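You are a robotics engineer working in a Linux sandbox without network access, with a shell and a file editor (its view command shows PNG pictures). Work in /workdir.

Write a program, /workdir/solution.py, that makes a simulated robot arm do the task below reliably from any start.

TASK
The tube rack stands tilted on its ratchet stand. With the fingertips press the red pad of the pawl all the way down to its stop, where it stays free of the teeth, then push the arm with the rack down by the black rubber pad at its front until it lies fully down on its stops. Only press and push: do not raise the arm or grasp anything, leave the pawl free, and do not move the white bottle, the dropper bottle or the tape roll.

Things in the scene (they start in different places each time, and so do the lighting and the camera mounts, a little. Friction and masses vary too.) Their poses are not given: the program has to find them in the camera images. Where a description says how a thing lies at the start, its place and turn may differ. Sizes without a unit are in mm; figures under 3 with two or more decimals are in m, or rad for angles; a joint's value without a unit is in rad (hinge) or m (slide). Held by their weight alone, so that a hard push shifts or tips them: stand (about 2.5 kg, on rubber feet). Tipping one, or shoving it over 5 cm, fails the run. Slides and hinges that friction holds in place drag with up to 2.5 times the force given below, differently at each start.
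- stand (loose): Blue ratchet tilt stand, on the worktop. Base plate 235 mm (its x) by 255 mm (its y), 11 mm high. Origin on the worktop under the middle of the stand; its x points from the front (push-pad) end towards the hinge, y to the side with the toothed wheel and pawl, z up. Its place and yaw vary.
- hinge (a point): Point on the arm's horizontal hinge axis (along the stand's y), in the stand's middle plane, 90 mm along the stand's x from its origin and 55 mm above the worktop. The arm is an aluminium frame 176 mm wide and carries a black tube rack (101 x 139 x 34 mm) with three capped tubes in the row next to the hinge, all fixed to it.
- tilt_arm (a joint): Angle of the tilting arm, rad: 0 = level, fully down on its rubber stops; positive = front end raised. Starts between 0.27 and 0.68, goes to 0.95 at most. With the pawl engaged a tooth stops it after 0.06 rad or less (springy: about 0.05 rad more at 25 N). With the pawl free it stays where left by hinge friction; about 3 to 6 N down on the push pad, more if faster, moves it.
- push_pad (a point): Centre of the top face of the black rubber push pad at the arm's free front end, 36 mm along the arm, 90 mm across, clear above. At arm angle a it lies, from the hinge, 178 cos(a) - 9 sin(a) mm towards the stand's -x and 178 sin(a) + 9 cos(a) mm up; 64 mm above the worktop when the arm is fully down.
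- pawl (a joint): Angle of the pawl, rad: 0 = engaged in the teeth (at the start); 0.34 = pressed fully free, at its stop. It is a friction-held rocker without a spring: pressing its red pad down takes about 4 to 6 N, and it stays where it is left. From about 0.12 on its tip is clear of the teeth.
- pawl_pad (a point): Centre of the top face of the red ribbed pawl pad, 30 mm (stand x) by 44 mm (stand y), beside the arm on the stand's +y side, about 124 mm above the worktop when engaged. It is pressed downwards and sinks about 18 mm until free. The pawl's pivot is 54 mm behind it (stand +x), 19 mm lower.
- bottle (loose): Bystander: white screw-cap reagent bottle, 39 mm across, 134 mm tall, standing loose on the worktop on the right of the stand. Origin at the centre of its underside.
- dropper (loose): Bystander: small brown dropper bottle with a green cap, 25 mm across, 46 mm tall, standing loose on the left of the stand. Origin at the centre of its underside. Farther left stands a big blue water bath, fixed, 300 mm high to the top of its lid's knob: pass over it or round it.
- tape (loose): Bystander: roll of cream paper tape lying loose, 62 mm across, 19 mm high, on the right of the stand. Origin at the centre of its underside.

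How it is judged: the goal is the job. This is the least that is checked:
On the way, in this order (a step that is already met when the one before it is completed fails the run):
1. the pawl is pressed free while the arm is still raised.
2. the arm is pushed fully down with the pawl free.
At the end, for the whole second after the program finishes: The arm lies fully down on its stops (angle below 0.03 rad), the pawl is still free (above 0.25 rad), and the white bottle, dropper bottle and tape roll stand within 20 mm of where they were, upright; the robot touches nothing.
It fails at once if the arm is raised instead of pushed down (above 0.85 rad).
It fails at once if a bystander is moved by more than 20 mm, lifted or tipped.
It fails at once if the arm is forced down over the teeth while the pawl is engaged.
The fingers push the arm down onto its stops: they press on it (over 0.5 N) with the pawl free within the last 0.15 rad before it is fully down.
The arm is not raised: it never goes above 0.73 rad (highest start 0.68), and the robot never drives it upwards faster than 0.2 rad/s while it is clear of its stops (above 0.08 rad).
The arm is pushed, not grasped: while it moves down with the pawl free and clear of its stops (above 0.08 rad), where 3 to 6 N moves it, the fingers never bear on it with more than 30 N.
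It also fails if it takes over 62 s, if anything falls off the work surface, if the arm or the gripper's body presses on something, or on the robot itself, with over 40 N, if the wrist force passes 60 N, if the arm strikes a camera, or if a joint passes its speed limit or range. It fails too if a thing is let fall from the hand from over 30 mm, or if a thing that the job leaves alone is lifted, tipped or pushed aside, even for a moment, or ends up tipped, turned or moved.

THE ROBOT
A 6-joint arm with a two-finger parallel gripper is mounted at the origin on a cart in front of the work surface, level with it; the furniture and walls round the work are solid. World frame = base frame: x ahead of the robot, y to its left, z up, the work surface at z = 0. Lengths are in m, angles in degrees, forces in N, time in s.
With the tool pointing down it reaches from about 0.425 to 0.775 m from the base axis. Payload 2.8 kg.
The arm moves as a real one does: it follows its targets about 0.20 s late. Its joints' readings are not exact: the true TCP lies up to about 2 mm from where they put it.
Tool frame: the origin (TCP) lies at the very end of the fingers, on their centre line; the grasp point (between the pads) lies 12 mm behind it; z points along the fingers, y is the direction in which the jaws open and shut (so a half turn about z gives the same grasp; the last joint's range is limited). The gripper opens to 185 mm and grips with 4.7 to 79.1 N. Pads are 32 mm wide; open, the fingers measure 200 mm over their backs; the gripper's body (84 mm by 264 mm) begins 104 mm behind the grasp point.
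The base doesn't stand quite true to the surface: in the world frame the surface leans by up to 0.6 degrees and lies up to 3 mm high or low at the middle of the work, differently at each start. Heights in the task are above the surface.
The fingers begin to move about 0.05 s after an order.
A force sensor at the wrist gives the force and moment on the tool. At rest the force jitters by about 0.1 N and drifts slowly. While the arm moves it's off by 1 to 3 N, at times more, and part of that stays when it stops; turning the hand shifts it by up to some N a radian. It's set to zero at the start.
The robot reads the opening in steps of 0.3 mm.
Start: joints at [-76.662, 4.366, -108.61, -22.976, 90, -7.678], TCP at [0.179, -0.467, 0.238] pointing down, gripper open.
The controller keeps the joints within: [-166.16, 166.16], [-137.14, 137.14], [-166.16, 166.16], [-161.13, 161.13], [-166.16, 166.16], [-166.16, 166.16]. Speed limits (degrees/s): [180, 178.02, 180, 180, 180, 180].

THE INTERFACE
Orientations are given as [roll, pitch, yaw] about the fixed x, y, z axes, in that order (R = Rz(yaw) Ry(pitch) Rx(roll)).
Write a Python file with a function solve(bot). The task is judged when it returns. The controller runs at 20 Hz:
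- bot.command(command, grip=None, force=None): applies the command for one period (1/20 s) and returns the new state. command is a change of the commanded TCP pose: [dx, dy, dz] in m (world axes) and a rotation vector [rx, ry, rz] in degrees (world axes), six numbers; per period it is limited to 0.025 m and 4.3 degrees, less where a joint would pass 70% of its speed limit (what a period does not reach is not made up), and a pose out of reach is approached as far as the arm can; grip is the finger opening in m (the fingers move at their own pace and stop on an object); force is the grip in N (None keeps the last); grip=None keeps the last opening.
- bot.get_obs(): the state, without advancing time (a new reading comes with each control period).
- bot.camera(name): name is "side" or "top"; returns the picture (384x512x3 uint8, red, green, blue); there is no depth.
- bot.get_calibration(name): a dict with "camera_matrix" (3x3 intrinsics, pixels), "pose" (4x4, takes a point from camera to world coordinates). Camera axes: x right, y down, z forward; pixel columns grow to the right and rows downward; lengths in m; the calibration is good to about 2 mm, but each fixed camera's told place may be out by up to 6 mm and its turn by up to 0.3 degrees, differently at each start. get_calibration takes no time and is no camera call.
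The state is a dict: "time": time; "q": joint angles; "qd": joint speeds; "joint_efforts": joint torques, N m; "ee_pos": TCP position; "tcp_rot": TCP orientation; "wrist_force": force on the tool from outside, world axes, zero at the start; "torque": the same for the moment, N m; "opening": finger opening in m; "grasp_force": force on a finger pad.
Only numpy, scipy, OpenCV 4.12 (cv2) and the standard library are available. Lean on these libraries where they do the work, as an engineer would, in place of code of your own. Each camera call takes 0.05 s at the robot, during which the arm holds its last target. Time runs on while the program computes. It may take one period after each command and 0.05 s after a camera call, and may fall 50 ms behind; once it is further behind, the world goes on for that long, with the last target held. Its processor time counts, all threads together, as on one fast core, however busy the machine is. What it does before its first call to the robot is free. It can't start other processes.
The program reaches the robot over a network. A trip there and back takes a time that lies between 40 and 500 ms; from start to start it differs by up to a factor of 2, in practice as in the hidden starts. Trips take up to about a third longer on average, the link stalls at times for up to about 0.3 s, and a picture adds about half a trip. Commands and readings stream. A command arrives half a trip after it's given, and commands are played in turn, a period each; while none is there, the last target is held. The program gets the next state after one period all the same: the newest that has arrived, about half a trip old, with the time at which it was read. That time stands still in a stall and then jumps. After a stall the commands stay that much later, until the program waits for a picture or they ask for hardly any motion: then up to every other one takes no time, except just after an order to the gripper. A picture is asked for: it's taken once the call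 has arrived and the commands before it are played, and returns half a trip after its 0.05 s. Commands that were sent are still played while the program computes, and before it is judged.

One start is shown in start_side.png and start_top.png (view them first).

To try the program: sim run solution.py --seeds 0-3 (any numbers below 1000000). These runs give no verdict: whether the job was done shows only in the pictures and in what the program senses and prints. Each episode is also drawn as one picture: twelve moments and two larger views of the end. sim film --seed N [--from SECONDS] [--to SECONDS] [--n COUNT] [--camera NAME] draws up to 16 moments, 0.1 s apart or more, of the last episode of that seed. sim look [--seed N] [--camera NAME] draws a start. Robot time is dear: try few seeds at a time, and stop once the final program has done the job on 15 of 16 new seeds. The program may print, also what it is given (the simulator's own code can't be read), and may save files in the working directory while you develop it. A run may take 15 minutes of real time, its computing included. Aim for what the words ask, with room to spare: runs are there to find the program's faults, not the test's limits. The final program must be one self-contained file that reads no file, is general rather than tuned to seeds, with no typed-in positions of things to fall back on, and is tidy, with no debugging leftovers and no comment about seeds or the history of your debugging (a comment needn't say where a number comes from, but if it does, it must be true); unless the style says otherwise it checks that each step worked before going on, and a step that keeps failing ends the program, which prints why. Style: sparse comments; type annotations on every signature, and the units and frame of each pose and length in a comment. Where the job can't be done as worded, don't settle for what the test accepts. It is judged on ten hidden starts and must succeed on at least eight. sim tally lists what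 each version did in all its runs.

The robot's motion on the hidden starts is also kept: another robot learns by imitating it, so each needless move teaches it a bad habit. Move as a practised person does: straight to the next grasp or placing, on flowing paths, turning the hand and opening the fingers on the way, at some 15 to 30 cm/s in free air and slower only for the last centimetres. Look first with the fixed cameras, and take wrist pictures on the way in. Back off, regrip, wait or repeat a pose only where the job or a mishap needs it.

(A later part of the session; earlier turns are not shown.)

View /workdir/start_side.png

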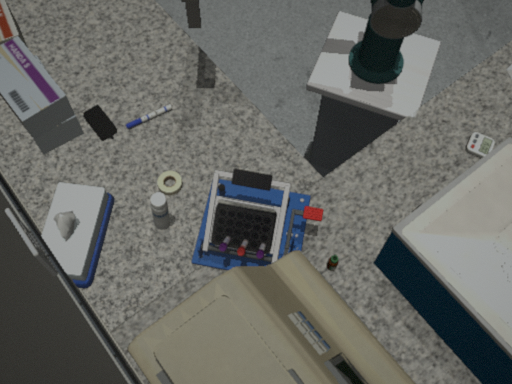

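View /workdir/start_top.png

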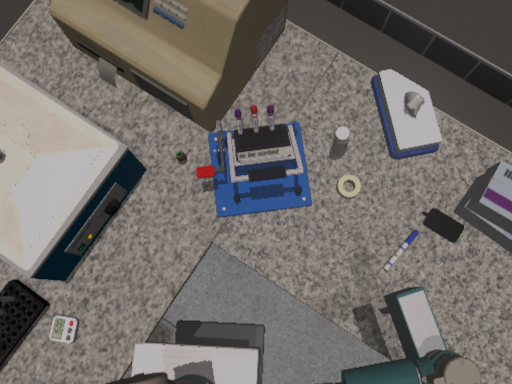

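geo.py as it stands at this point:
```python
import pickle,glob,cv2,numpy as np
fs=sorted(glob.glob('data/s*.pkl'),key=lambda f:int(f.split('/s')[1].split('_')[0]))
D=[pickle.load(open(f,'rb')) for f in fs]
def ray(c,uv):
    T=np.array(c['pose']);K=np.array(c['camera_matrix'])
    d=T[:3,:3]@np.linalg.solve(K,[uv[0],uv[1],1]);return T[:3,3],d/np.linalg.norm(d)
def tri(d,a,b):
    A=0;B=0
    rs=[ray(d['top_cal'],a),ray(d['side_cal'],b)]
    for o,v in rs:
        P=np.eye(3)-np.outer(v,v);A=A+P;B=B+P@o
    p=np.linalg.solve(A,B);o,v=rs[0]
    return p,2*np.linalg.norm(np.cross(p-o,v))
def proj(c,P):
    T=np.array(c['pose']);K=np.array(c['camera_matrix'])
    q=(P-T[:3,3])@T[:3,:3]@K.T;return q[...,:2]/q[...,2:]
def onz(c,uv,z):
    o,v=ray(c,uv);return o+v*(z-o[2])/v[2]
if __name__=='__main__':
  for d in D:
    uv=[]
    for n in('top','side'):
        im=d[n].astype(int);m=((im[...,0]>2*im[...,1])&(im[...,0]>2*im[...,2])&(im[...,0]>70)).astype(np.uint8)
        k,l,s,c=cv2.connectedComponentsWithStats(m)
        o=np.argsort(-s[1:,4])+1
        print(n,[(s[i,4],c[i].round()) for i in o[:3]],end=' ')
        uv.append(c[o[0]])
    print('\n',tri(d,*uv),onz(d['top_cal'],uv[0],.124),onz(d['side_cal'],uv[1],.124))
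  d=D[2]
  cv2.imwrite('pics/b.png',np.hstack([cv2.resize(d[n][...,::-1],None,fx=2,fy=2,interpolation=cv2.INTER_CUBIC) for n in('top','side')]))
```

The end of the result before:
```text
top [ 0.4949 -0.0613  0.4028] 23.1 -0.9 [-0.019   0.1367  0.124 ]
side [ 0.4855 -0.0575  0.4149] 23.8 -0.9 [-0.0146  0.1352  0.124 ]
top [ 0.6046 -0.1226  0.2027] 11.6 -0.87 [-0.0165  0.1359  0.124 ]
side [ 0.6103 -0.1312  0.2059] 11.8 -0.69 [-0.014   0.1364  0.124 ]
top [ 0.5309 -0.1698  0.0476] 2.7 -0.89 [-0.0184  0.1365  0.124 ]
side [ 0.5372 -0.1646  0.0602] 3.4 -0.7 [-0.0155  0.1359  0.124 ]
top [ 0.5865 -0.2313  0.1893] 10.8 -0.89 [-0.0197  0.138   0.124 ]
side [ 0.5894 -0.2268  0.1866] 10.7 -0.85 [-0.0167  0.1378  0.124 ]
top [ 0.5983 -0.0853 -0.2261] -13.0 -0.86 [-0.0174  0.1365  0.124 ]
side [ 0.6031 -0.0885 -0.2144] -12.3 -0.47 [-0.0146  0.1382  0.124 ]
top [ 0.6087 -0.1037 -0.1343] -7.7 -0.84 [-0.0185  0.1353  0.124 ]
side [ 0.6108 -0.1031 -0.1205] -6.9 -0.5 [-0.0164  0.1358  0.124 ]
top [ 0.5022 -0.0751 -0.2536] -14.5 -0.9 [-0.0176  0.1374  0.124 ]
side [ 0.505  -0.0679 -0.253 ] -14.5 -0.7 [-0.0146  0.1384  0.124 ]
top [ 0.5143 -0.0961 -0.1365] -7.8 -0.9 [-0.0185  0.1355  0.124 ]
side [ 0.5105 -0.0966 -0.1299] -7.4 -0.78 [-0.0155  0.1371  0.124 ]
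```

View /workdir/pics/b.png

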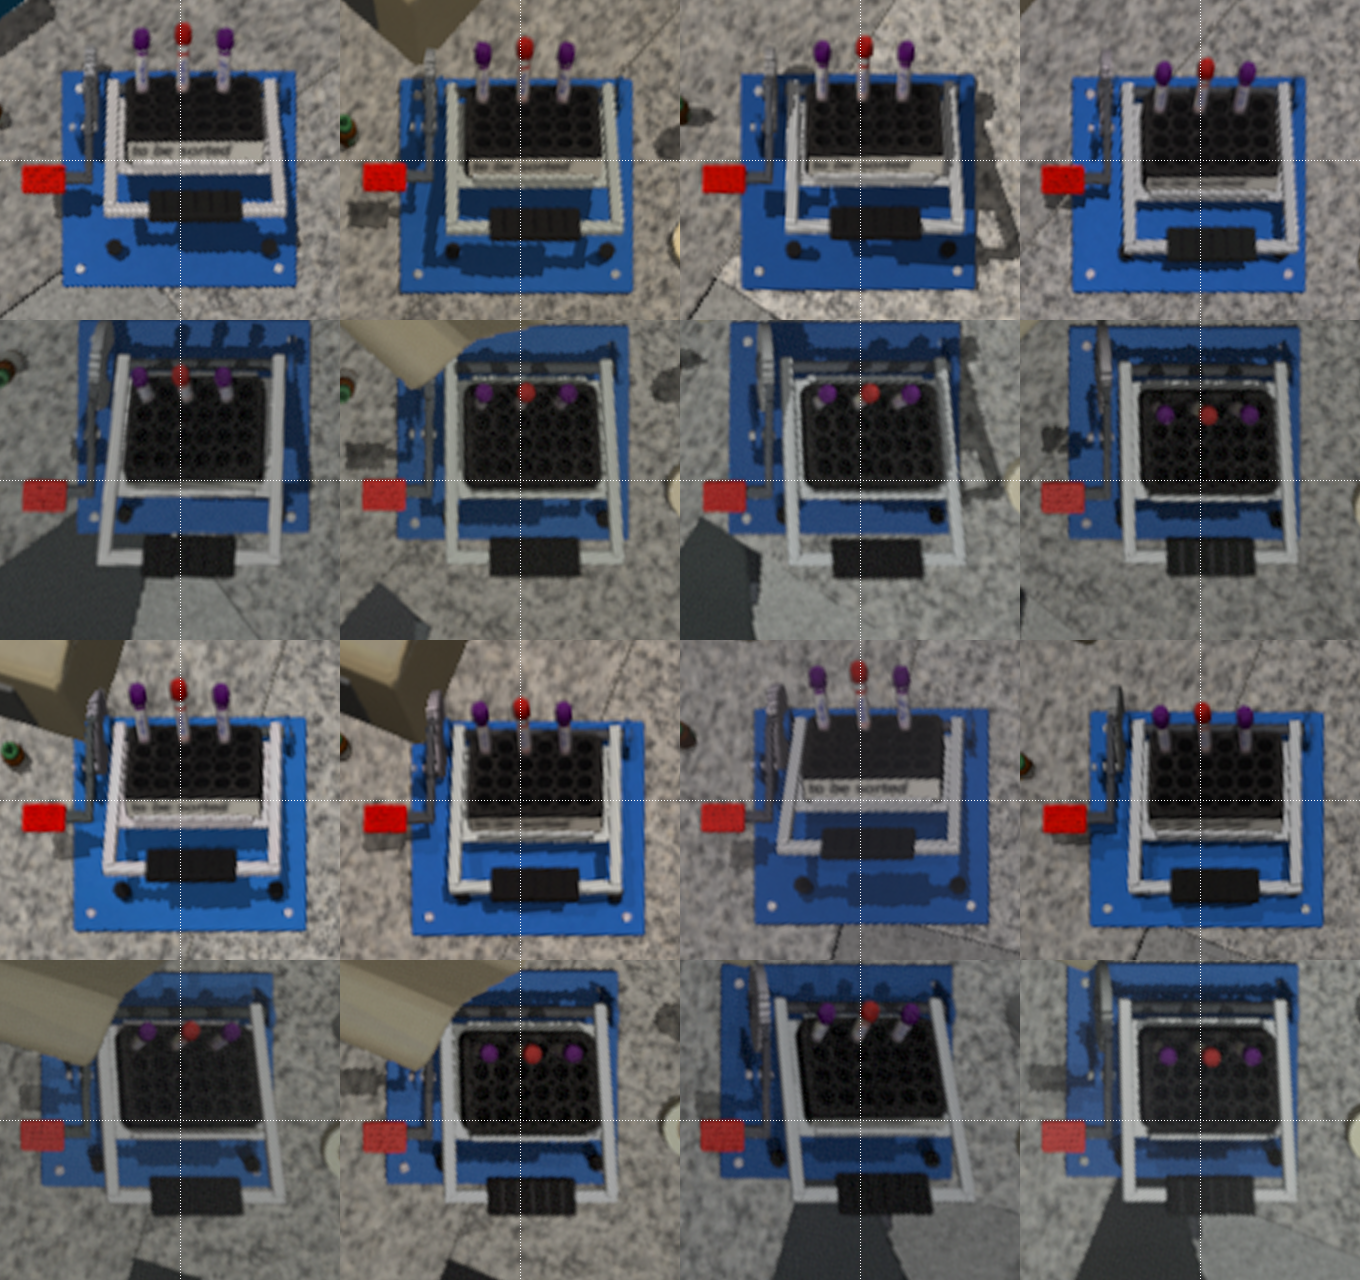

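```bash
cd /workdir; cat > per.py <<'E'
"""Free the pawl of the ratchet stand, then push the tilted rack down onto its stops."""
from __future__ import annotations

from dataclasses import dataclass
from typing import Any, Callable

import cv2
import numpy as np
from scipy.ndimage import map_coordinates
from scipy.optimize import minimize
from scipy.spatial.transform import Rotation, Slerp

# Stand geometry: m, stand frame. The plate's centre and the red pad's x, y are measured from pictures.
PLATE_CENTRE = np.array([0.0025, 0.0125, 0.008])
PLATE_HALF = np.array([0.1175, 0.1275])
HINGE = np.array([0.090, 0.0, 0.055])
PAWL_PAD = np.array([-0.0145, 0.149, 0.124])
PAWL_PIVOT = PAWL_PAD + [0.054, 0.0, -0.019]
PAWL_PAD_AREA = 0.030 * 0.044  # m^2
PAWL_FREE = 0.34  # rad
PUSH_PAD = np.array([-0.088, 0.0, 0.064])  # with the arm down


class Failure(Exception):
    """A step that did not work."""


def swing(points: np.ndarray, pivot: np.ndarray, angle: float) -> np.ndarray:
    """Raise points in front of a pivot (both m, stand frame) by an angle (rad) about the stand's y."""
    return Rotation.from_euler("y", angle).apply(points - pivot) + pivot


def to_world(pose: np.ndarray, points: np.ndarray) -> np.ndarray:
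    """Stand frame to world frame, m. pose is the stand's x, y (m, world) and yaw (rad)."""
    c, s = np.cos(pose[2]), np.sin(pose[2])
    return points @ np.array([[c, s, 0], [-s, c, 0], [0, 0, 1]]) + [pose[0], pose[1], 0]


def grid(xs: Any, ys: Any) -> np.ndarray:
    """Points (n x 3) of a level grid at z = 0, in the units and frame of xs and ys."""
    return np.array([[x, y, 0.0] for x in xs for y in ys])


class View:
    """One picture from a fixed camera."""

    def __init__(self, bot: Any, name: str) -> None:
        calibration = bot.get_calibration(name)
        self.matrix = np.asarray(calibration["camera_matrix"])
        self.pose = np.asarray(calibration["pose"])  # camera to world, m
        self.rgb = bot.camera(name).astype(np.float32)

    def sample(self, image: np.ndarray, points: np.ndarray) -> np.ndarray:
        """Values of a one-channel image where points (m, world) appear."""
        p = (points - self.pose[:3, 3]) @ self.pose[:3, :3] @ self.matrix.T
        return map_coordinates(image, [p[:, 1] / p[:, 2], p[:, 0] / p[:, 2]], order=1, mode="nearest")

    def at_height(self, pixel: np.ndarray, z: float) -> np.ndarray:
        """The point (m, world) at height z (m) that is seen at a pixel."""
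        ray = self.pose[:3, :3] @ np.linalg.solve(self.matrix, [*pixel, 1.0])
        return self.pose[:3, 3] + ray * (z - self.pose[2, 3]) / ray[2]

    def red_pads(self) -> list[np.ndarray]:
        """Centres (m, world) of red patches with the pawl pad's size, taken at its height."""
        red = self.rgb[..., 0] > 1.8 * self.rgb[..., 1:].max(axis=2) + 10
        _, _, stats, centres = cv2.connectedComponentsWithStats(red.astype(np.uint8))
        pads = []
        for count, pixel in zip(stats[1:, cv2.CC_STAT_AREA], centres[1:]):
            centre, right, below = (self.at_height(pixel + d, PAWL_PAD[2]) for d in ([0, 0], [1, 0], [0, 1]))
            area = count * np.linalg.norm(np.cross(right - centre, below - centre))
            if 0.6 < area / PAWL_PAD_AREA < 1.7:
                pads.append(centre)
        return pads

    def fit_stand(self, pad: np.ndarray) -> tuple[np.ndarray, float]:
        """Stand pose (see to_world) whose plate best fits the blue outline round a red pad
        (m, world), and the share of the outline that was found."""
        r, b = self.rgb[..., 0], self.rgb[..., 2]
        blue = np.clip(((b - r) / (b + r + 10) - 0.1) / 0.25, 0, 1)
        along = np.linspace(-0.95, 0.95, 30)

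        def outline(margin: float) -> np.ndarray:  # m, stand frame
            hx, hy = PLATE_HALF + margin
            sides = [grid(along * PLATE_HALF[0], [-hy, hy]), grid([-hx, hx], along * PLATE_HALF[1])]
            return np.vstack(sides) + PLATE_CENTRE

        def pose_at(yaw: float) -> np.ndarray:
            return np.append(pad[:2] - to_world(np.array([0, 0, yaw]), PAWL_PAD)[:2], yaw)

        inner, outer = outline(-0.005), outline(0.005)

        def score(yaw: float) -> float:
            pose = pose_at(yaw)
            return np.mean(self.sample(blue, to_world(pose, inner)) - self.sample(blue, to_world(pose, outer)))

        coarse = max(np.radians(np.arange(-180, 180, 2.0)), key=score)
        yaws = coarse + np.radians(np.arange(-4, 4.1, 0.25))
        scores = np.array([score(yaw) for yaw in yaws])
        return pose_at(yaws[scores > 0.95 * scores.max()].mean() if scores.max() > 0 else coarse), scores.max()

    def tilt_scores(self, pose: np.ndarray, tilts: np.ndarray) -> np.ndarray:
        """For each arm angle (rad): how much darker the push pad's place is than the bar beside it."""
        pad = PUSH_PAD + grid(np.linspace(-0.017, 0.017, 11), np.linspace(-0.04, 0.04, 9))
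        bar_ys = np.linspace(0.054, 0.074, 5)
        bar = PUSH_PAD + grid(np.linspace(-0.005, 0.005, 5), np.r_[-bar_ys, bar_ys]) - [0, 0, 0.004]
        dark, bright = self.rgb.max(axis=2), self.rgb.min(axis=2)
        return np.array([
            self.sample(bright, to_world(pose, swing(bar, HINGE, tilt))).mean()
            - self.sample(dark, to_world(pose, swing(pad, HINGE, tilt))).mean()
            for tilt in tilts])


def find_stand(bot: Any) -> tuple[np.ndarray, float]:
    """The stand's pose (see to_world) and the arm's angle (rad)."""
    top, side = View(bot, "top"), View(bot, "side")
    pairs = [(a, b) for a in top.red_pads() for b in side.red_pads() if np.linalg.norm(a - b) < 0.035]
    if not pairs:
        raise Failure("the red pawl pad is not seen by both cameras")
    (pose, share), top_pad, side_pad = max(((top.fit_stand(a), a, b) for a, b in pairs), key=lambda f: f[0][1])
    if share < 0.5:
        raise Failure("the stand's blue plate is not seen beside the red pad")
    tilts = np.arange(0.0, 0.9, 0.01)
    scores = top.tilt_scores(pose, tilts)
    if scores.max() < 30:
        raise Failure("the black push pad is not seen")
    print(share,scores.max())
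    pose[:2] += 0.5 * (side_pad - top_pad)[:2]
    return pose, float(tilts[scores.argmax()])
E
cat > t1.py <<'E'
from geo import D,proj
from per import *
import time
class B:
    def __init__(s,d):s.d=d
    def camera(s,n):return s.d[n]
    def get_calibration(s,n):return s.d[n+'_cal']
out=[]
for d in D:
    t=time.time();pose,a=find_stand(B(d));print(pose.round(4),np.degrees(pose[2]),a,time.time()-t)
    col=[]
    for n in('top','side'):
        v=View(B(d),n);pad=min(v.red_pads(),key=lambda p:np.linalg.norm(p-to_world(pose,PAWL_PAD)))
        p=pose.copy();p[:2]+=(pad-to_world(pose,PAWL_PAD))[:2]
        c=proj(d[n+'_cal'],to_world(p,np.array([-.02,.03,.08]))).astype(int)
        im=cv2.resize(d[n][c[1]-65:c[1]+65,c[0]-75:c[0]+75,::-1],None,fx=3,fy=3,interpolation=cv2.INTER_CUBIC)
        sq=np.array([[1,1,0],[1,-1,0],[-1,-1,0],[-1,1,0]])
        for P in (swing(PUSH_PAD+sq*[.018,.045,0],HINGE,a),PAWL_PAD+sq*[.015,.022,0],PLATE_CENTRE+sq*[*PLATE_HALF,0]):
            uv=(proj(d[n+'_cal'],to_world(p,P))-c+[75,65]+.5)*3-.5
            cv2.polylines(im,[np.round(uv*16).astype(np.int32)],True,(0,255,0),1,cv2.LINE_AA,4)
        col.append(im)
    out.append(np.vstack(col))
cv2.imwrite('pics/b.png',np.vstack([np.hstack(out[:4]),np.hstack(out[4:8])]))
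E
python3 t1.py
```

View /workdir/pics/b.png

```text
0.9088489 141.04239
[ 0.4942 -0.0717  0.4167] 23.875 0.62 0.24322080612182617
0.90080374 113.94745
[ 0.6094 -0.1396  0.2051] 11.749999999999998 0.46 0.17523622512817383
0.9062528 131.46193
[ 0.5323 -0.18    0.0545] 3.1250000000000004 0.48 0.19186735153198242
0.8990318 119.81968
[ 0.5879 -0.2401  0.1985] 11.375 0.28 0.19711923599243164
0.8826229 152.35161
[ 0.5963 -0.0978 -0.2225] -12.75 0.46 0.1993253231048584
0.86942536 134.0172
[ 0.6053 -0.1162 -0.1265] -7.249999999999999 0.27 0.14942407608032227
0.9121941 104.02911
[ 0.4999 -0.082  -0.2487] -14.250000000000002 0.65 0.15938687324523926
0.9158638 122.16192
[ 0.5088 -0.1087 -0.1287] -7.374999999999999 0.25 0.17544341087341309
```

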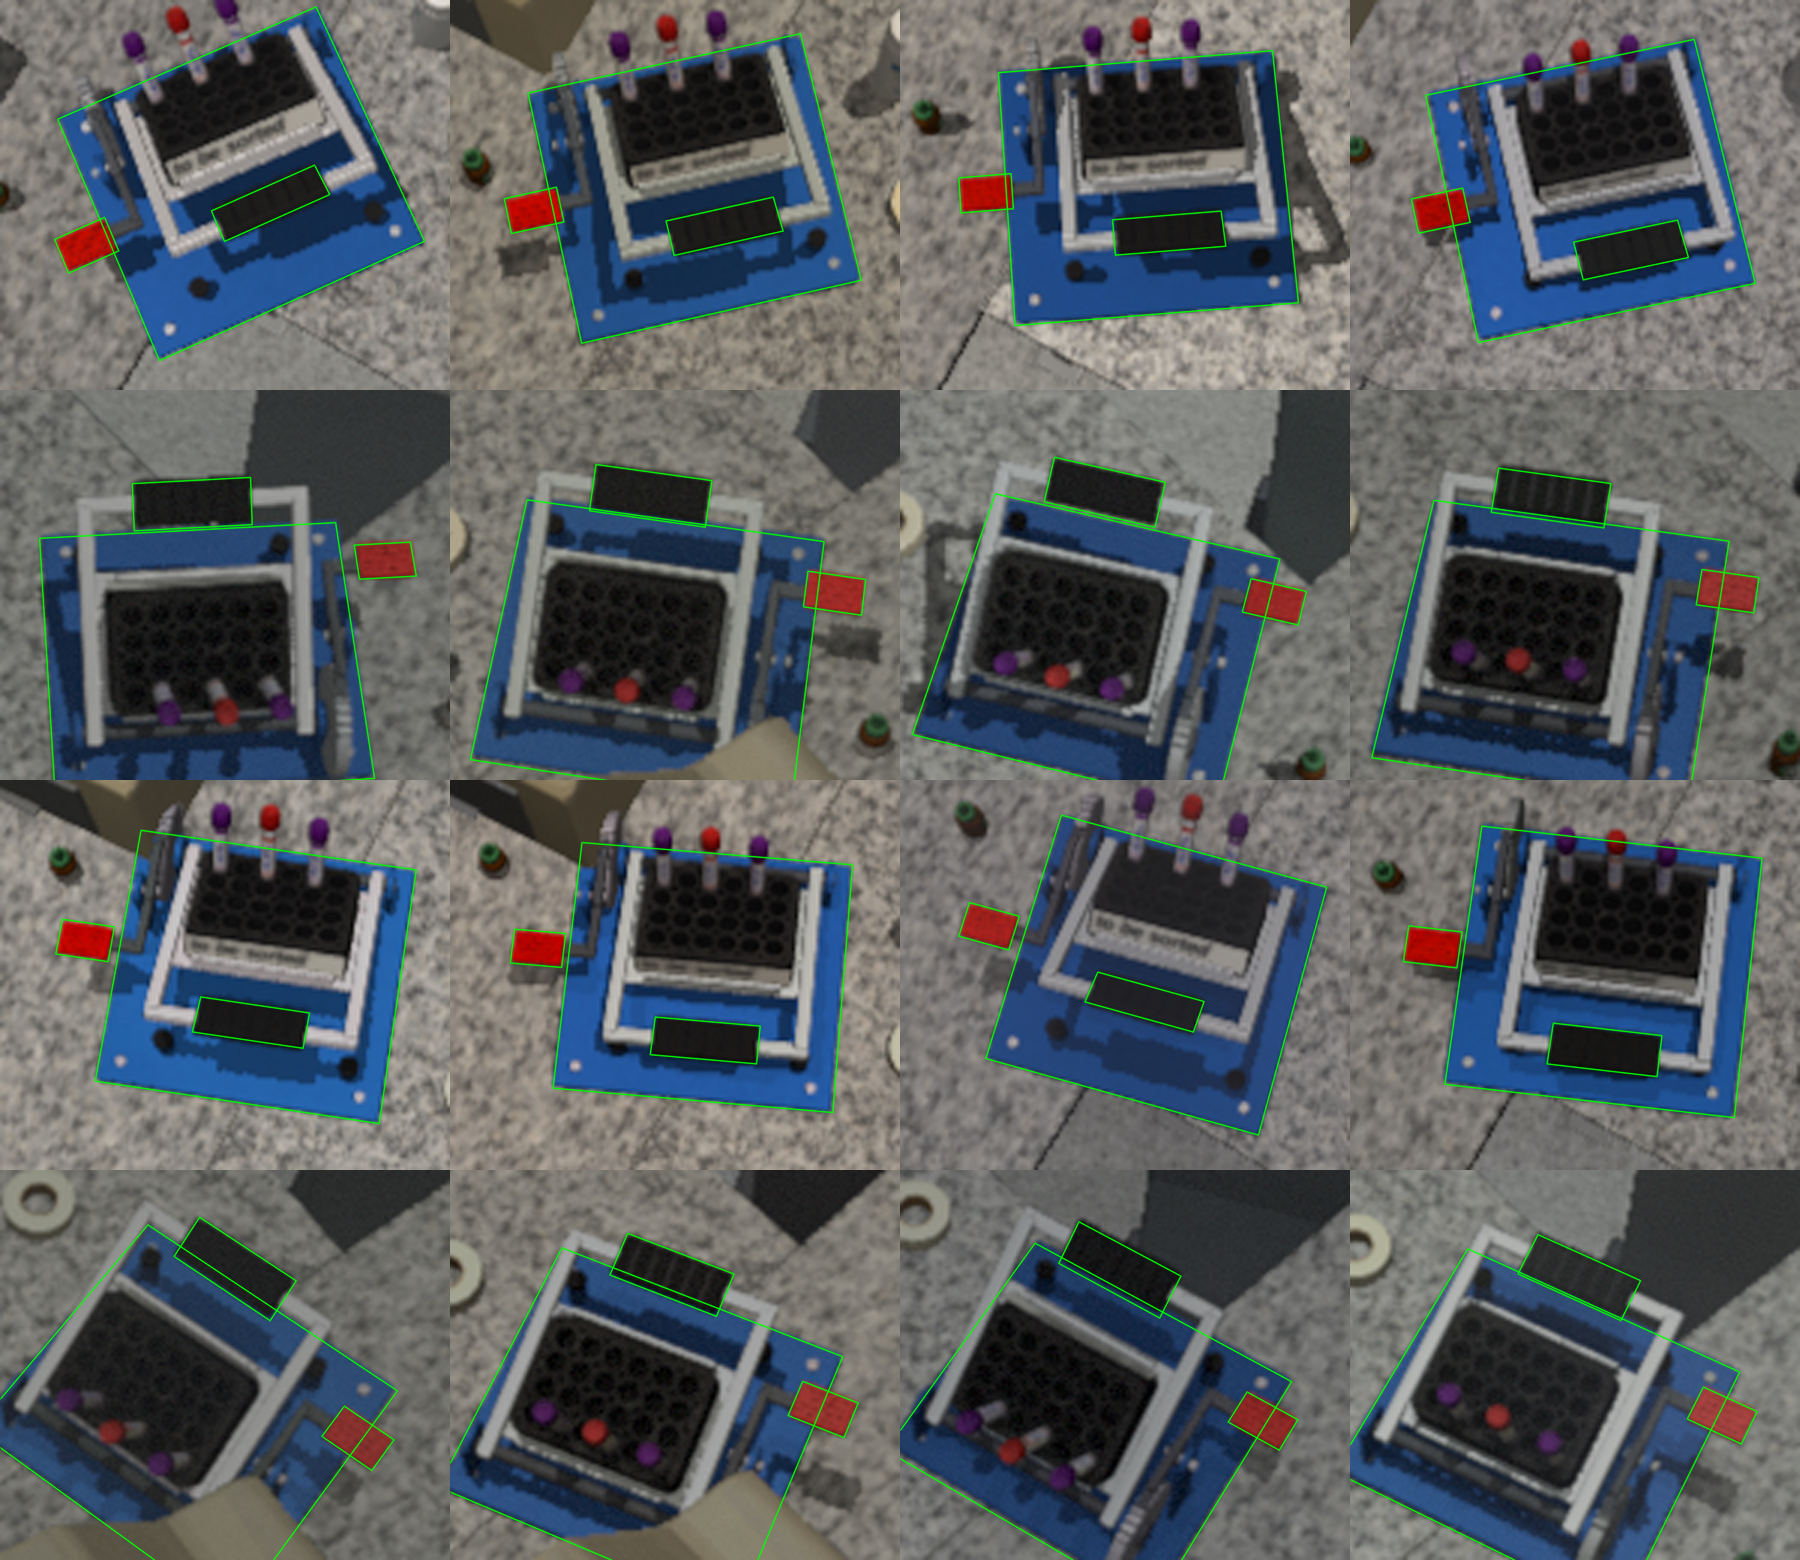

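```bash
cd /workdir; sed '/print(share/d' per.py > exp.py; cat >> exp.py <<'E'

import pickle
def solve(bot):
    pose,tilt=find_stand(bot)
    print(pose,tilt)
    o=bot.get_obs(); S={'p':o['ee_pos'].copy(),'R':Rotation.from_euler('xyz',o['tcp_rot'],degrees=True),'o':o}
    log=[]
    def step(p,R=None,tag=''):
        R=S['R'] if R is None else R
        o=bot.command(np.r_[p-S['p'],(R*S['R'].inv()).as_rotvec(degrees=True)],grip=0.0,force=40)
        S.update(p=p.copy(),R=R,o=o);log.append((tag,p.copy(),o));return o
    def move(p,T,R=None,tag='move'):
        p0=S['p'];sl=Slerp([0,1],Rotation.concatenate([S['R'],R or S['R']]))
        for u in np.linspace(0,1,int(T*20)+1)[1:]:
            s=u*u*(3-2*u);step(p0+(p-p0)*s,sl(s),tag)
    R=Rotation.from_euler('z',pose[2])*Rotation.from_euler('y',-10,degrees=True)*Rotation.from_euler('xyz',[180,0,-90],degrees=True)
    W=lambda p:to_world(pose,p)
    move(W(PAWL_PAD+[0,0,.11]),3,R)
    move(W(PAWL_PAD+[0,0,.015]),1)
    move(S['p'],.6,tag='wait')
    f0=S['o']['wrist_force'][2]
    while S['o']['wrist_force'][2]-f0<22 and S['p'][2]>.095: step(S['p']-[0,0,.0003],tag='pawl')
    move(S['p'],.8,tag='hold')
    move(W(PAWL_PAD+[0,0,.10]),1.2)
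    a=tilt+.14
    move(W(swing(PUSH_PAD,HINGE,a)+[0,0,.02]),1.2)
    move(W(swing(PUSH_PAD,HINGE,a)),.5)
    move(S['p'],.6,tag='wait')
    f0=S['o']['wrist_force'][2]
    while S['o']['wrist_force'][2]-f0<22 and a>-.06:
        a-=(.04 if a>.09 else .006)/20/.178;step(W(swing(PUSH_PAD,HINGE,a)),tag='arm')
    move(S['p'],.8,tag='hold')
    move(S['p']+[0,0,.06],.8)
    move(S['p'],.4,tag='wait')
    pickle.dump((pose,tilt,log),open('/workdir/log_%d.pkl'%round(pose[0]*1000),'wb'))
E
sim run exp.py --seeds 0; cat > show.py <<'E'
import pickle,sys,numpy as np
np.set_printoptions(precision=1,suppress=True,linewidth=200)
pose,tilt,log=pickle.load(open(sys.argv[1],'rb'))
for i,(t,p,o) in enumerate(log):
    if i%(4 if t=='move' else 2)==0: print(i,t,'%.2f'%o['time'],p*1e3,o['ee_pos']*1e3,o['wrist_force'],o['q'].round() if t=='move' else '','%.3f'%o['opening'] if i<80 else '')
E
python3 show.py log_*.pkl; ls pics
```

```text
seed 0: ran (24.53 s)
  peaks (forces smoothed over 0.04 s; joint_speed as a share of its limit): {'wrist_N': 57.0, 'joint_speed': 0.28}
  printed:
    [ 0.49423454 -0.07169164  0.41669736] 0.62
seed 0 drawn, picture: /workdir/pics/film_9_0.png
1 run
0 move 0.49 [ 179.4 -465.8  237.7] [ 179.2 -466.3  237.7] [-0.   0.1 -0.1] [ -77.    4. -109.  -23.   90.   -8.] 0.185
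4 move 0.69 [ 184.  -455.9  237.7] [ 179.2 -466.3  237.7] [-0.1  0.   0.1] [ -77.    4. -109.  -23.   90.   -8.] 0.178
8 move 0.89 [ 193.9 -434.4  237.5] [ 179.9 -464.   238.1] [-0.4 -0.9 -0.3] [ -77.    4. -109.  -23.   90.   -7.] 0.143
12 move 1.09 [ 208.3 -403.   237.3] [ 187.  -448.5  237.8] [-0.4 -0.2 -0.3] [ -75.    2. -111.  -23.   90.   -7.] 0.105
16 move 1.29 [ 226.4 -363.7  237. ] [ 199.2 -423.5  238.3] [-0.9 -0.7 -0.1] [ -73.   -1. -114.  -23.   91.   -5.] 0.067
20 move 1.49 [ 247.3 -318.4  236.7] [ 215.4 -390.2  238.8] [0.  0.2 0.1] [ -71.   -5. -117.  -23.   91.   -2.] 0.030
24 move 1.69 [ 270.  -268.8  236.3] [ 235.1 -349.9  239.4] [-0.2 -0.5 -0.4] [ -67.   -9. -121.  -23.   92.    2.] 0.001
28 move 1.89 [ 293.9 -216.9  236. ] [ 256.8 -303.2  239.1] [ 0.7 -0.   0.3] [ -62.  -14. -125.  -22.   93.    6.] 0.000
32 move 2.09 [ 318.  -164.5  235.6] [ 280.2 -253.   238.8] [-0.1  0.1  0. ] [ -55.  -18. -128.  -22.   94.   13.] 0.000
36 move 2.29 [ 341.4 -113.6  235.2] [ 303.4 -200.1  237.4] [0.4 0.5 0.6] [ -48.  -21. -131.  -22.   95.   20.] 0.000
40 move 2.49 [363.4 -65.9 234.9] [ 326.9 -148.2  236.7] [-1.   0.2 -0.2] [ -39.  -23. -133.  -23.   95.   28.] 0.000
44 move 2.69 [382.9 -23.3 234.6] [349.6 -98.5 237.4] [-0.6  0.3  0.2] [ -31.  -23. -134.  -26.   96.   36.] 0.000
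48 move 2.89 [399.3  12.2 234.3] [370.5 -52.5 237.9] [-0.2 -0.6  0.7] [ -23.  -21. -135.  -29.   96.   44.] 0.000
52 move 3.09 [411.6  38.9 234.1] [388.1 -11.  236.7] [0.1 1.7 0.8] [ -16.  -19. -135.  -33.   96.   51.] 0.000
56 move 3.29 [418.9  54.9 234. ] [400.3  22.1 233.4] [-0.1  0.3 -0. ] [ -10.  -16. -135.  -36.   95.   56.] 0.000
60 move 3.49 [420.7  58.7 233.3] [410.9  45.  233.5] [-0.2  0.9 -0. ] [  -6.  -14. -134.  -38.   95.   60.] 0.000
64 move 3.69 [420.7  58.7 219.2] [418.3  55.7 234.3] [-0.1  0.3  0.5] [  -5.  -12. -133.  -39.   95.   62.] 0.000
68 move 3.89 [420.7  58.7 193.6] [423.6  57.6 233.2] [0.3 0.2 1.6] [  -4.  -11. -133.  -41.   95.   62.] 0.000
72 move 4.09 [420.7  58.7 165.8] [423.7  57.8 214. ] [-0.2 -0.1  0.9] [  -4.   -9. -136.  -47.   95.   62.] 0.000
76 move 4.29 [420.7  58.7 144.8] [423.9  57.8 187.4] [-0.4  0.2  0.5] [  -4.   -5. -140.  -55.   95.   62.] 0.000
80 wait 4.49 [420.7  58.7 139. ] [423.4  57.9 161.2] [-0.1  0.6 -0.1]  
82 wait 4.59 [420.7  58.7 139. ] [422.9  57.9 151.1] [ 0.   0.2 -0.4]  
84 wait 4.69 [420.7  58.7 139. ] [422.4  57.9 144.7] [-0.4 -0.2  0. ]  
86 wait 4.79 [420.7  58.7 139. ] [422.1  57.9 142.1] [-0.3  0.   0.1]  
88 wait 4.89 [420.7  58.7 139. ] [421.9  57.9 141.4] [-0.2  0.2  0.4]  
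90 wait 4.99 [420.7  58.7 139. ] [421.6  58.1 141. ] [-0.1  0.1  0.5]  
92 pawl 5.09 [420.7  58.7 138.7] [421.4  58.2 140.6] [-0.3  0.2  0.4]  
94 pawl 5.19 [420.7  58.7 138.1] [421.1  58.3 140.3] [-0.3 -0.1  0.5]  
96 pawl 5.29 [420.7  58.7 137.5] [421.   58.3 140.1] [-0.3  0.   0.6]  
98 pawl 5.39 [420.7  58.7 136.9] [421.   58.3 139.7] [-0.3  0.2  0.5]  
100 pawl 5.49 [420.7  58.7 136.3] [420.9  58.3 139.1] [-0.2 -0.   0.7]  
102 pawl 5.59 [420.7  58.7 135.7] [420.8  58.3 138.5] [-0.5  0.2  0.5]  
104 pawl 5.69 [420.7  58.7 135.1] [420.8  58.3 137.8] [-0.2  0.1  0.6]  
106 pawl 5.79 [420.7  58.7 134.5] [420.8  58.2 137.2] [-0.1 -0.2  0.7]  
108 pawl 5.89 [420.7  58.7 133.9] [420.8  58.2 136.6] [-0.3  0.   0.6]  
110 pawl 5.99 [420.7  58.7 133.3] [420.8  58.2 136. ] [-0.   0.4  0.5]  
112 pawl 6.09 [420.7  58.7 132.7] [420.8  58.2 135.4] [-0.1  0.3  0.4]  
114 pawl 6.19 [420.7  58.7 132.1] [420.8  58.2 134.8] [-0.2  0.1  0.4]  
116 pawl 6.29 [420.7  58.7 131.5] [420.8  58.2 134.2] [-0.3 -0.   0.5]  
118 pawl 6.39 [420.7  58.7 130.9] [420.8  58.2 133.6] [-0.2  0.1  0.5]  
120 pawl 6.49 [420.7  58.7 130.3] [420.8  58.2 133. ] [-0.3  0.2  0.4]  
122 pawl 6.59 [420.7  58.7 129.7] [420.8  58.2 132.5] [-0.3  0.2  0.4]  
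124 pawl 6.69 [420.7  58.7 129.1] [420.8  58.2 131.8] [-0.1  0.3  0.6]  
126 pawl 6.79 [420.7  58.7 128.5] [420.8  58.2 131.2] [-0.3  0.2  0.5]  
128 pawl 6.89 [420.7  58.7 127.9] [420.8  58.2 130.6] [-0.2  0.1  0.8]  
130 pawl 6.99 [420.7  58.7 127.3] [420.8  58.2 130. ] [-0.3  0.2  1. ]  
132 pawl 7.09 [420.7  58.7 126.7] [420.9  58.2 129.7] [-3.7  1.   5.3]  
134 pawl 7.19 [420.7  58.7 126.1] [420.9  58.2 129.1] [-4.9  2.1  7.7]  
136 pawl 7.29 [420.7  58.7 125.5] [420.9  58.2 128.6] [-5.5  2.6  8.1]  
138 pawl 7.39 [420.7  58.7 124.9] [421.   58.2 128. ] [-5.4  2.6  8.1]  
140 pawl 7.49 [420.7  58.7 124.3] [421.   58.3 127.4] [-5.7  2.6  8.6]  
142 pawl 7.59 [420.7  58.7 123.7] [421.   58.2 126.9] [-6.8  1.9  9.3]  
144 pawl 7.69 [420.7  58.7 123.1] [420.9  58.2 126.2] [-6.2  1.3  9. ]  
146 pawl 7.79 [420.7  58.7 122.5] [420.9  58.2 125.6] [-7.1  0.6  9.5]  
148 pawl 7.89 [420.7  58.7 121.9] [420.9  58.2 125. ] [-6.8  0.1  9.5]  
150 pawl 7.99 [420.7  58.7 121.3] [420.9  58.1 124.4] [-7.9 -0.8  9.6]  
152 pawl 8.09 [420.7  58.7 120.7] [420.9  58.1 123.8] [-7.3 -0.7  9.6]  
154 pawl 8.19 [420.7  58.7 120.1] [420.9  58.1 123.1] [-7.7 -1.3  9.8]  
156 pawl 8.29 [420.7  58.7 119.5] [420.8  58.1 122.6] [-6.8 -1.5  9.2]  
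158 pawl 8.39 [420.7  58.7 118.9] [420.8  58.1 121.9] [-7.8 -2.1  9.7]  
160 pawl 8.49 [420.7  58.7 118.3] [420.8  58.1 121.3] [-7.9 -2.2  9.5]  
162 pawl 8.59 [420.7  58.7 117.7] [420.8  58.1 120.7] [-6.8 -2.4  8.5]  
164 pawl 8.69 [420.7  58.7 117.1] [420.8  58.1 120.1] [-7.3 -2.3  9.2]  
166 pawl 8.79 [420.7  58.7 116.5] [420.7  58.1 119.4] [-7.7 -2.4  9.1]  
168 pawl 8.89 [420.7  58.7 115.9] [420.7  58.  118.8] [-7.9 -2.5  9.1]  
170 pawl 8.99 [420.7  58.7 115.3] [420.7  58.  118.2] [-8.1 -2.7  9.3]  
172 pawl 9.09 [420.7  58.7 114.7] [420.6  58.  117.5] [-8.  -2.9  9. ]  
174 pawl 9.19 [420.7  58.7 114.1] [420.6  58.  116.9] [-8.2 -3.1  8.9]  
176 pawl 9.29 [420.7  58.7 113.5] [420.5  58.  116.3] [-8.2 -3.   8.7]  
178 pawl 9.39 [420.7  58.7 112.9] [420.5  57.9 115.6] [-8.4 -2.9  8.7]  
180 pawl 9.49 [420.7  58.7 112.3] [420.5  58.  115. ] [-8.4 -3.1  8.6]  
182 pawl 9.59 [420.7  58.7 111.7] [420.5  58.  114.4] [-7.7 -3.   8.7]  
184 pawl 9.69 [420.7  58.7 111.1] [420.4  57.9 113.8] [-8.2 -3.5  8.4]  
186 pawl 9.79 [420.7  58.7 110.5] [420.4  57.9 113.1] [-8.4 -3.3  8.3]  
188 pawl 9.89 [420.7  58.7 109.9] [420.4  57.9 112.5] [-8.6 -3.8  8.3]  
190 pawl 9.99 [420.7  58.7 109.3] [420.4  57.9 111.9] [-8.4 -3.5  8.2]  
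192 pawl 10.09 [420.7  58.7 108.7] [420.4  57.9 111.3] [-8.1 -3.3  8.2]  
194 pawl 10.19 [420.7  58.7 108.1] [420.3  57.9 110.6] [-8.1 -3.3  8.2]  
196 pawl 10.29 [420.7  58.7 107.5] [420.3  57.9 110. ] [-8.2 -3.9  8. ]  
198 pawl 10.39 [420.7  58.7 106.9] [420.4  57.8 109.5] [-7.8 -3.3  7.8]  
200 pawl 10.49 [420.7  58.7 106.3] [420.4  57.9 108.9] [-8.  -3.5  7.8]  
202 pawl 10.59 [420.7  58.7 105.7] [420.4  57.9 108.3] [-8.1 -2.8  8.5]  
204 pawl 10.69 [420.7  58.7 105.1] [420.5  57.9 107.8] [-8.5 -2.9  9.5]  
206 pawl 10.79 [420.7  58.7 104.5] [420.5  57.9 107.3] [-10.6  -2.8  11.4]  
208 pawl 10.89 [420.7  58.7 103.9] [420.7  57.9 107. ] [-13.8  -1.6  18.1]  
210 pawl 10.99 [420.7  58.7 103.3] [421.1  57.9 106.9] [-15.5  -0.5  20.6]  
212 hold 11.09 [420.7  58.7 103. ] [421.5  57.9 106.8] [-16.9   0.2  24.4]  
214 hold 11.19 [420.7  58.7 103. ] [421.9  57.9 106.7] [-18.6   1.1  28. ]  
216 hold 11.29 [420.7  58.7 103. ] [422.3  57.9 106.6] [-20.2   1.6  31.7]  
218 hold 11.39 [420.7  58.7 103. ] [422.5  57.9 106.5] [-20.8   2.1  33.5]  
220 hold 11.49 [420.7  58.7 103. ] [422.6  57.9 106.5] [-20.9   2.3  33.7]  
222 hold 11.59 [420.7  58.7 103. ] [422.6  57.9 106.5] [-21.1   2.4  34. ]  
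224 hold 11.69 [420.7  58.7 103. ] [422.6  57.9 106.4] [-21.3   2.4  34.1]  
226 hold 11.79 [420.7  58.7 103. ] [422.6  57.9 106.5] [-21.    2.4  33.8]  
228 move 11.89 [420.7  58.7 103.6] [422.6  57.9 106.5] [-21.    2.3  34. ] [  -4.   15. -151.  -85.   95.   62.] 
232 move 12.09 [420.7  58.7 116.6] [422.6  57.9 106.4] [-21.1   2.4  34.1] [  -4.   15. -151.  -85.   95.   62.] 
236 move 12.29 [420.7  58.7 141.3] [419.5  58.  107. ] [0.7 0.1 1.1] [  -4.   14. -150.  -83.   95.   62.] 
240 move 12.49 [420.7  58.7 171. ] [417.   58.2 120.9] [-0.6  1.   0. ] [  -4.    9. -149.  -76.   95.   62.] 
244 move 12.69 [420.7  58.7 199.1] [418.2  58.1 147.3] [-0.5 -0.1  0.2] [  -4.    2. -146.  -66.   95.   62.] 
248 move 12.89 [420.7  58.7 218.8] [419.   58.  176.6] [-0.6 -0.1  0.4] [  -4.   -4. -142.  -56.   95.   62.] 
252 move 13.09 [420.9  58.  223.9] [419.5  58.  202.1] [0.  0.4 0.7] [  -4.   -8. -138.  -48.   95.   62.] 
256 move 13.29 [425.6  42.6 221.8] [419.7  58.  217.1] [-0.3  0.1  0.5] [  -4.  -10. -136.  -44.   95.   62.] 
260 move 13.49 [434.4  13.2 217.7] [421.8  53.4 221.9] [-0.9  1.1  0.1] [  -5.  -10. -135.  -43.   95.   61.] 
264 move 13.69 [445.2 -22.1 212.8] [427.7  32.2 220.6] [-0.3  1.   0.4] [  -8.  -10. -134.  -43.   95.   58.] 
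268 move 13.89 [455.3 -55.4 208.2] [437.    0.9 215.8] [-0.4  0.   0.3] [ -12.   -7. -133.  -44.   96.   54.] 
272 move 14.09 [462.4 -78.8 205. ] [447.4 -33.4 211. ] [-0.9  0.3  1.2] [ -17.   -5. -132.  -44.   96.   50.] 
276 move 14.29 [464.2 -85.  203.6] [456.6 -63.4 207. ] [0.  0.1 0.7] [ -20.   -2. -130.  -45.   97.   46.] 
280 move 14.49 [464.2 -85.  194.2] [462.5 -80.8 205.1] [-0.  -0.2  0.6] [ -22.   -0. -129.  -45.   97.   44.] 
284 move 14.69 [464.2 -85.  184.7] [466.6 -85.6 204. ] [ 0.1 -0.   1.4] [ -23.    0. -129.  -47.   97.   44.] 
286 wait 14.79 [464.2 -85.  184.2] [466.7 -85.9 199. ] [-0.1  0.   1.1]  
288 wait 14.89 [464.2 -85.  184.2] [465.2 -85.5 192.1] [-0.5 -0.2  0. ]  
290 wait 14.99 [464.2 -85.  184.2] [464.4 -85.3 187.4] [-0.4  0.2  0.1]  
292 wait 15.09 [464.2 -85.  184.2] [464.4 -85.3 185.7] [-0.5  0.3  0.5]  
294 wait 15.19 [464.2 -85.  184.2] [464.6 -85.4 185.5] [-0.2  0.2  0.7]  
296 wait 15.29 [464.2 -85.  184.2] [464.6 -85.5 185.4] [-0.4  0.3  0.7]  
298 arm 15.39 [462.9 -85.6 182.8] [464.5 -85.5 185.3] [-0.3 -0.   0.6]  
300 arm 15.49 [460.3 -86.7 179.9] [464.4 -85.5 185.1] [-0.4  0.1  0.6]  
302 arm 15.59 [457.8 -87.8 177.1] [464.4 -85.6 185. ] [-0.1  0.   0.9]  
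304 arm 15.69 [455.3 -88.9 174.1] [463.3 -86.2 183.9] [0.1 0.1 0.6]  
306 arm 15.79 [452.9 -90.  171.1] [461.  -87.  181.3] [0.2 0.4 0.4]  
308 arm 15.89 [450.5 -91.  168. ] [458.5 -88.  178.5] [0.1 0.2 0.4]  
310 arm 15.99 [448.2 -92.1 164.9] [456.7 -88.8 176.1] [0.3 2.1 5.5]  
312 arm 16.09 [446.  -93.  161.7] [454.7 -89.7 173.7] [1.  3.4 5.1]  
314 arm 16.19 [443.8 -94.  158.5] [451.9 -90.7 170.1] [1.2 3.4 4.5]  
316 arm 16.29 [441.8 -94.9 155.2] [449.4 -91.7 166.7] [1.1 3.7 4.2]  
318 arm 16.39 [439.7 -95.8 151.9] [447.  -92.7 163.4] [1.  4.4 3.8]  
320 arm 16.49 [437.8 -96.7 148.5] [444.8 -93.5 160.1] [1.6 5.2 3.5]  
322 arm 16.59 [435.9 -97.5 145. ] [442.6 -94.5 156.8] [1.2 5.1 3.3]  
324 arm 16.69 [434.1 -98.3 141.6] [440.6 -95.4 153.5] [1.  5.5 3.5]  
326 arm 16.79 [432.3 -99.1 138. ] [438.6 -96.4 150.1] [1.2 4.7 3.5]  
328 arm 16.89 [430.7 -99.8 134.5] [436.7 -97.2 146.7] [1.7 4.6 3.9]  
330 arm 16.99 [ 429.1 -100.5  130.9] [434.8 -98.1 143.2] [1.1 4.6 3.9]  
332 arm 17.09 [ 427.5 -101.2  127.2] [433.  -99.1 139.7] [1.1 4.6 4.2]  
334 arm 17.19 [ 426.1 -101.9  123.5] [ 431.3 -100.   136.2] [1.  4.6 3.9]  
336 arm 17.29 [ 424.7 -102.5  119.8] [ 429.8 -100.7  132.7] [1.5 4.7 3.6]  
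338 arm 17.39 [ 423.4 -103.   116.1] [ 428.3 -101.5  129.1] [2.2 4.4 3.4]  
340 arm 17.49 [ 422.2 -103.6  112.3] [ 426.9 -102.3  125.5] [2.6 4.  3.1]  
342 arm 17.59 [ 421.1 -104.1  108.5] [ 425.5 -102.9  121.9] [2.7 3.9 3.1]  
344 arm 17.69 [ 420.  -104.5  104.7] [ 424.2 -103.6  118.1] [2.7 3.4 3.4]  
346 arm 17.79 [ 419.  -105.   100.8] [ 423.  -104.2  114.4] [3.2 2.6 3.6]  
348 arm 17.89 [ 418.1 -105.4   96.9] [ 421.7 -104.7  110.5] [4.  3.4 3.5]  
350 arm 17.99 [ 417.3 -105.7   93. ] [ 420.7 -105.2  106.7] [3.6 2.5 3.6]  
352 arm 18.09 [ 416.6 -106.1   89.1] [ 419.6 -105.7  102.8] [3.2 1.7 3.9]  
354 arm 18.19 [ 415.9 -106.4   85.2] [ 418.7 -106.    99. ] [3.2 0.9 3.6]  
356 arm 18.29 [ 415.3 -106.6   81.2] [ 417.8 -106.4   95. ] [3.9 1.1 4. ]  
358 arm 18.39 [ 415.  -106.7   78.9] [ 417.  -106.7   91.1] [3.6 1.  4.4]  
360 arm 18.49 [ 415.  -106.8   78.3] [ 416.3 -107.    87.1] [3.4 0.9 4.4]  
362 arm 18.59 [ 414.9 -106.8   77.7] [ 415.6 -107.2   83.2] [3.1 0.4 4.3]  
364 arm 18.69 [ 414.8 -106.8   77.1] [ 414.9 -107.2   80.4] [ 2.9 -0.   3.5]  
366 arm 18.79 [ 414.8 -106.9   76.5] [ 414.8 -107.3   79.3] [2.6 0.5 3.9]  
368 arm 18.89 [ 414.7 -106.9   76. ] [ 414.8 -107.3   78.7] [1.9 0.3 4. ]  
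370 arm 18.99 [ 414.6 -106.9   75.4] [ 414.8 -107.4   78.1] [1.5 0.  3.9]  
372 arm 19.09 [ 414.6 -107.    74.8] [ 414.8 -107.4   77.5] [1.2 0.  3.8]  
374 arm 19.19 [ 414.5 -107.    74.2] [ 414.7 -107.4   76.9] [1.  0.3 4. ]  
376 arm 19.29 [ 414.4 -107.    73.6] [ 414.7 -107.4   76.3] [0.9 0.1 3.9]  
378 arm 19.39 [ 414.4 -107.    73. ] [ 414.6 -107.5   75.7] [1.  0.2 3.9]  
380 arm 19.49 [ 414.3 -107.1   72.4] [ 414.6 -107.5   75.1] [1.1 0.  4. ]  
382 arm 19.59 [ 414.3 -107.1   71.8] [ 414.5 -107.5   74.5] [1.1 0.3 4. ]  
384 arm 19.69 [ 414.2 -107.1   71.2] [ 414.5 -107.5   73.9] [1.1 0.1 4.1]  
386 arm 19.79 [ 414.2 -107.1   70.6] [ 414.5 -107.5   73.3] [1.  0.2 4.1]  
388 arm 19.89 [ 414.1 -107.1   70. ] [ 414.4 -107.5   72.7] [1.1 0.1 4.1]  
390 arm 19.99 [ 414.1 -107.2   69.4] [ 414.4 -107.6   72.1] [1.5 0.1 4.1]  
392 arm 20.09 [ 414.  -107.2   68.8] [ 414.4 -107.6   71.6] [1.5 0.2 4. ]  
394 arm 20.19 [ 414.  -107.2   68.2] [ 414.3 -107.6   71. ] [1.6 0.1 4.2]  
396 arm 20.29 [ 414.  -107.2   67.6] [ 414.3 -107.6   70.4] [1.7 0.1 4. ]  
398 arm 20.39 [ 413.9 -107.2   67. ] [ 414.2 -107.6   69.8] [1.9 0.  4.2]  
400 arm 20.49 [ 413.9 -107.3   66.4] [ 414.2 -107.7   69.2] [1.9 0.1 3.9]  
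402 arm 20.59 [ 413.9 -107.3   65.8] [ 414.2 -107.7   68.6] [2.6 0.1 3.9]  
404 arm 20.69 [ 413.8 -107.3   65.2] [ 414.2 -107.7   68. ] [2.7 0.2 4. ]  
406 arm 20.79 [ 413.8 -107.3   64.6] [ 414.1 -107.7   67.4] [2.6 0.1 4. ]  
408 arm 20.89 [ 413.8 -107.3   64. ] [ 414.3 -107.8   67. ] [-0.5  1.2 10. ]  
410 arm 20.99 [ 413.7 -107.3   63.4] [ 414.4 -107.8   66.8] [-5.1  2.9 17.5]  
412 arm 21.09 [ 413.7 -107.3   62.8] [ 414.5 -107.9   66.6] [-9.8  4.4 25.4]  
414 hold 21.19 [ 413.7 -107.3   62.8] [ 414.6 -108.    66.4] [-15.    5.9  33.7]  
416 hold 21.29 [ 413.7 -107.3   62.8] [ 414.7 -108.    66.2] [-20.5   7.8  42.1]  
418 hold 21.39 [ 413.7 -107.3   62.8] [ 414.8 -108.1   66.1] [-24.3   8.7  48.4]  
420 hold 21.49 [ 413.7 -107.3   62.8] [ 414.8 -108.1   66. ] [-25.5   9.2  50. ]  
422 hold 21.59 [ 413.7 -107.3   62.8] [ 414.8 -108.1   66. ] [-25.8   9.1  50.4]  
424 hold 21.69 [ 413.7 -107.3   62.8] [ 414.8 -108.1   66. ] [-25.9   9.3  50.7]  
426 hold 21.79 [ 413.7 -107.3   62.8] [ 414.8 -108.1   66. ] [-25.9   9.4  50.6]  
428 hold 21.89 [ 413.7 -107.3   62.8] [ 414.8 -108.1   66. ] [-26.1   9.4  50.5]  
432 move 22.09 [ 413.7 -107.3   72.2] [ 414.8 -108.1   66. ] [-26.    9.4  50.7] [ -29.   25. -151.  -93.   98.   38.] 
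436 move 22.29 [ 413.7 -107.3   92.8] [ 414.  -107.6   66.8] [ 9.1 -3.3 11.3] [ -29.   24. -151.  -92.   98.   38.] 
440 move 22.49 [ 413.7 -107.3  113.4] [ 409.  -105.1   75. ] [-0.8  0.3 -0. ] [ -29.   20. -150.  -86.   98.   38.] 
444 move 22.69 [ 413.7 -107.3  122.8] [ 410.2 -105.7   96. ] [-0.4  0.1  1.2] [ -29.   14. -148.  -78.   98.   38.] 
446 wait 22.79 [ 413.7 -107.3  122.8] [ 410.6 -105.9  105.8] [-0.1  0.2  0.6]  
448 wait 22.89 [ 413.7 -107.3  122.8] [ 410.9 -106.1  113.4] [0.2 0.8 1.1]  
450 wait 22.99 [ 413.7 -107.3  122.8] [ 411.2 -106.3  117.6] [-0.7  0.4  0.6]  
452 wait 23.09 [ 413.7 -107.3  122.8] [ 411.9 -106.7  120. ] [-0.3  0.2  0.7]  
b.png
film_9_0.png
look_1.png
m_side.png
m_top.png
```

View /workdir/pics/film_9_0.png

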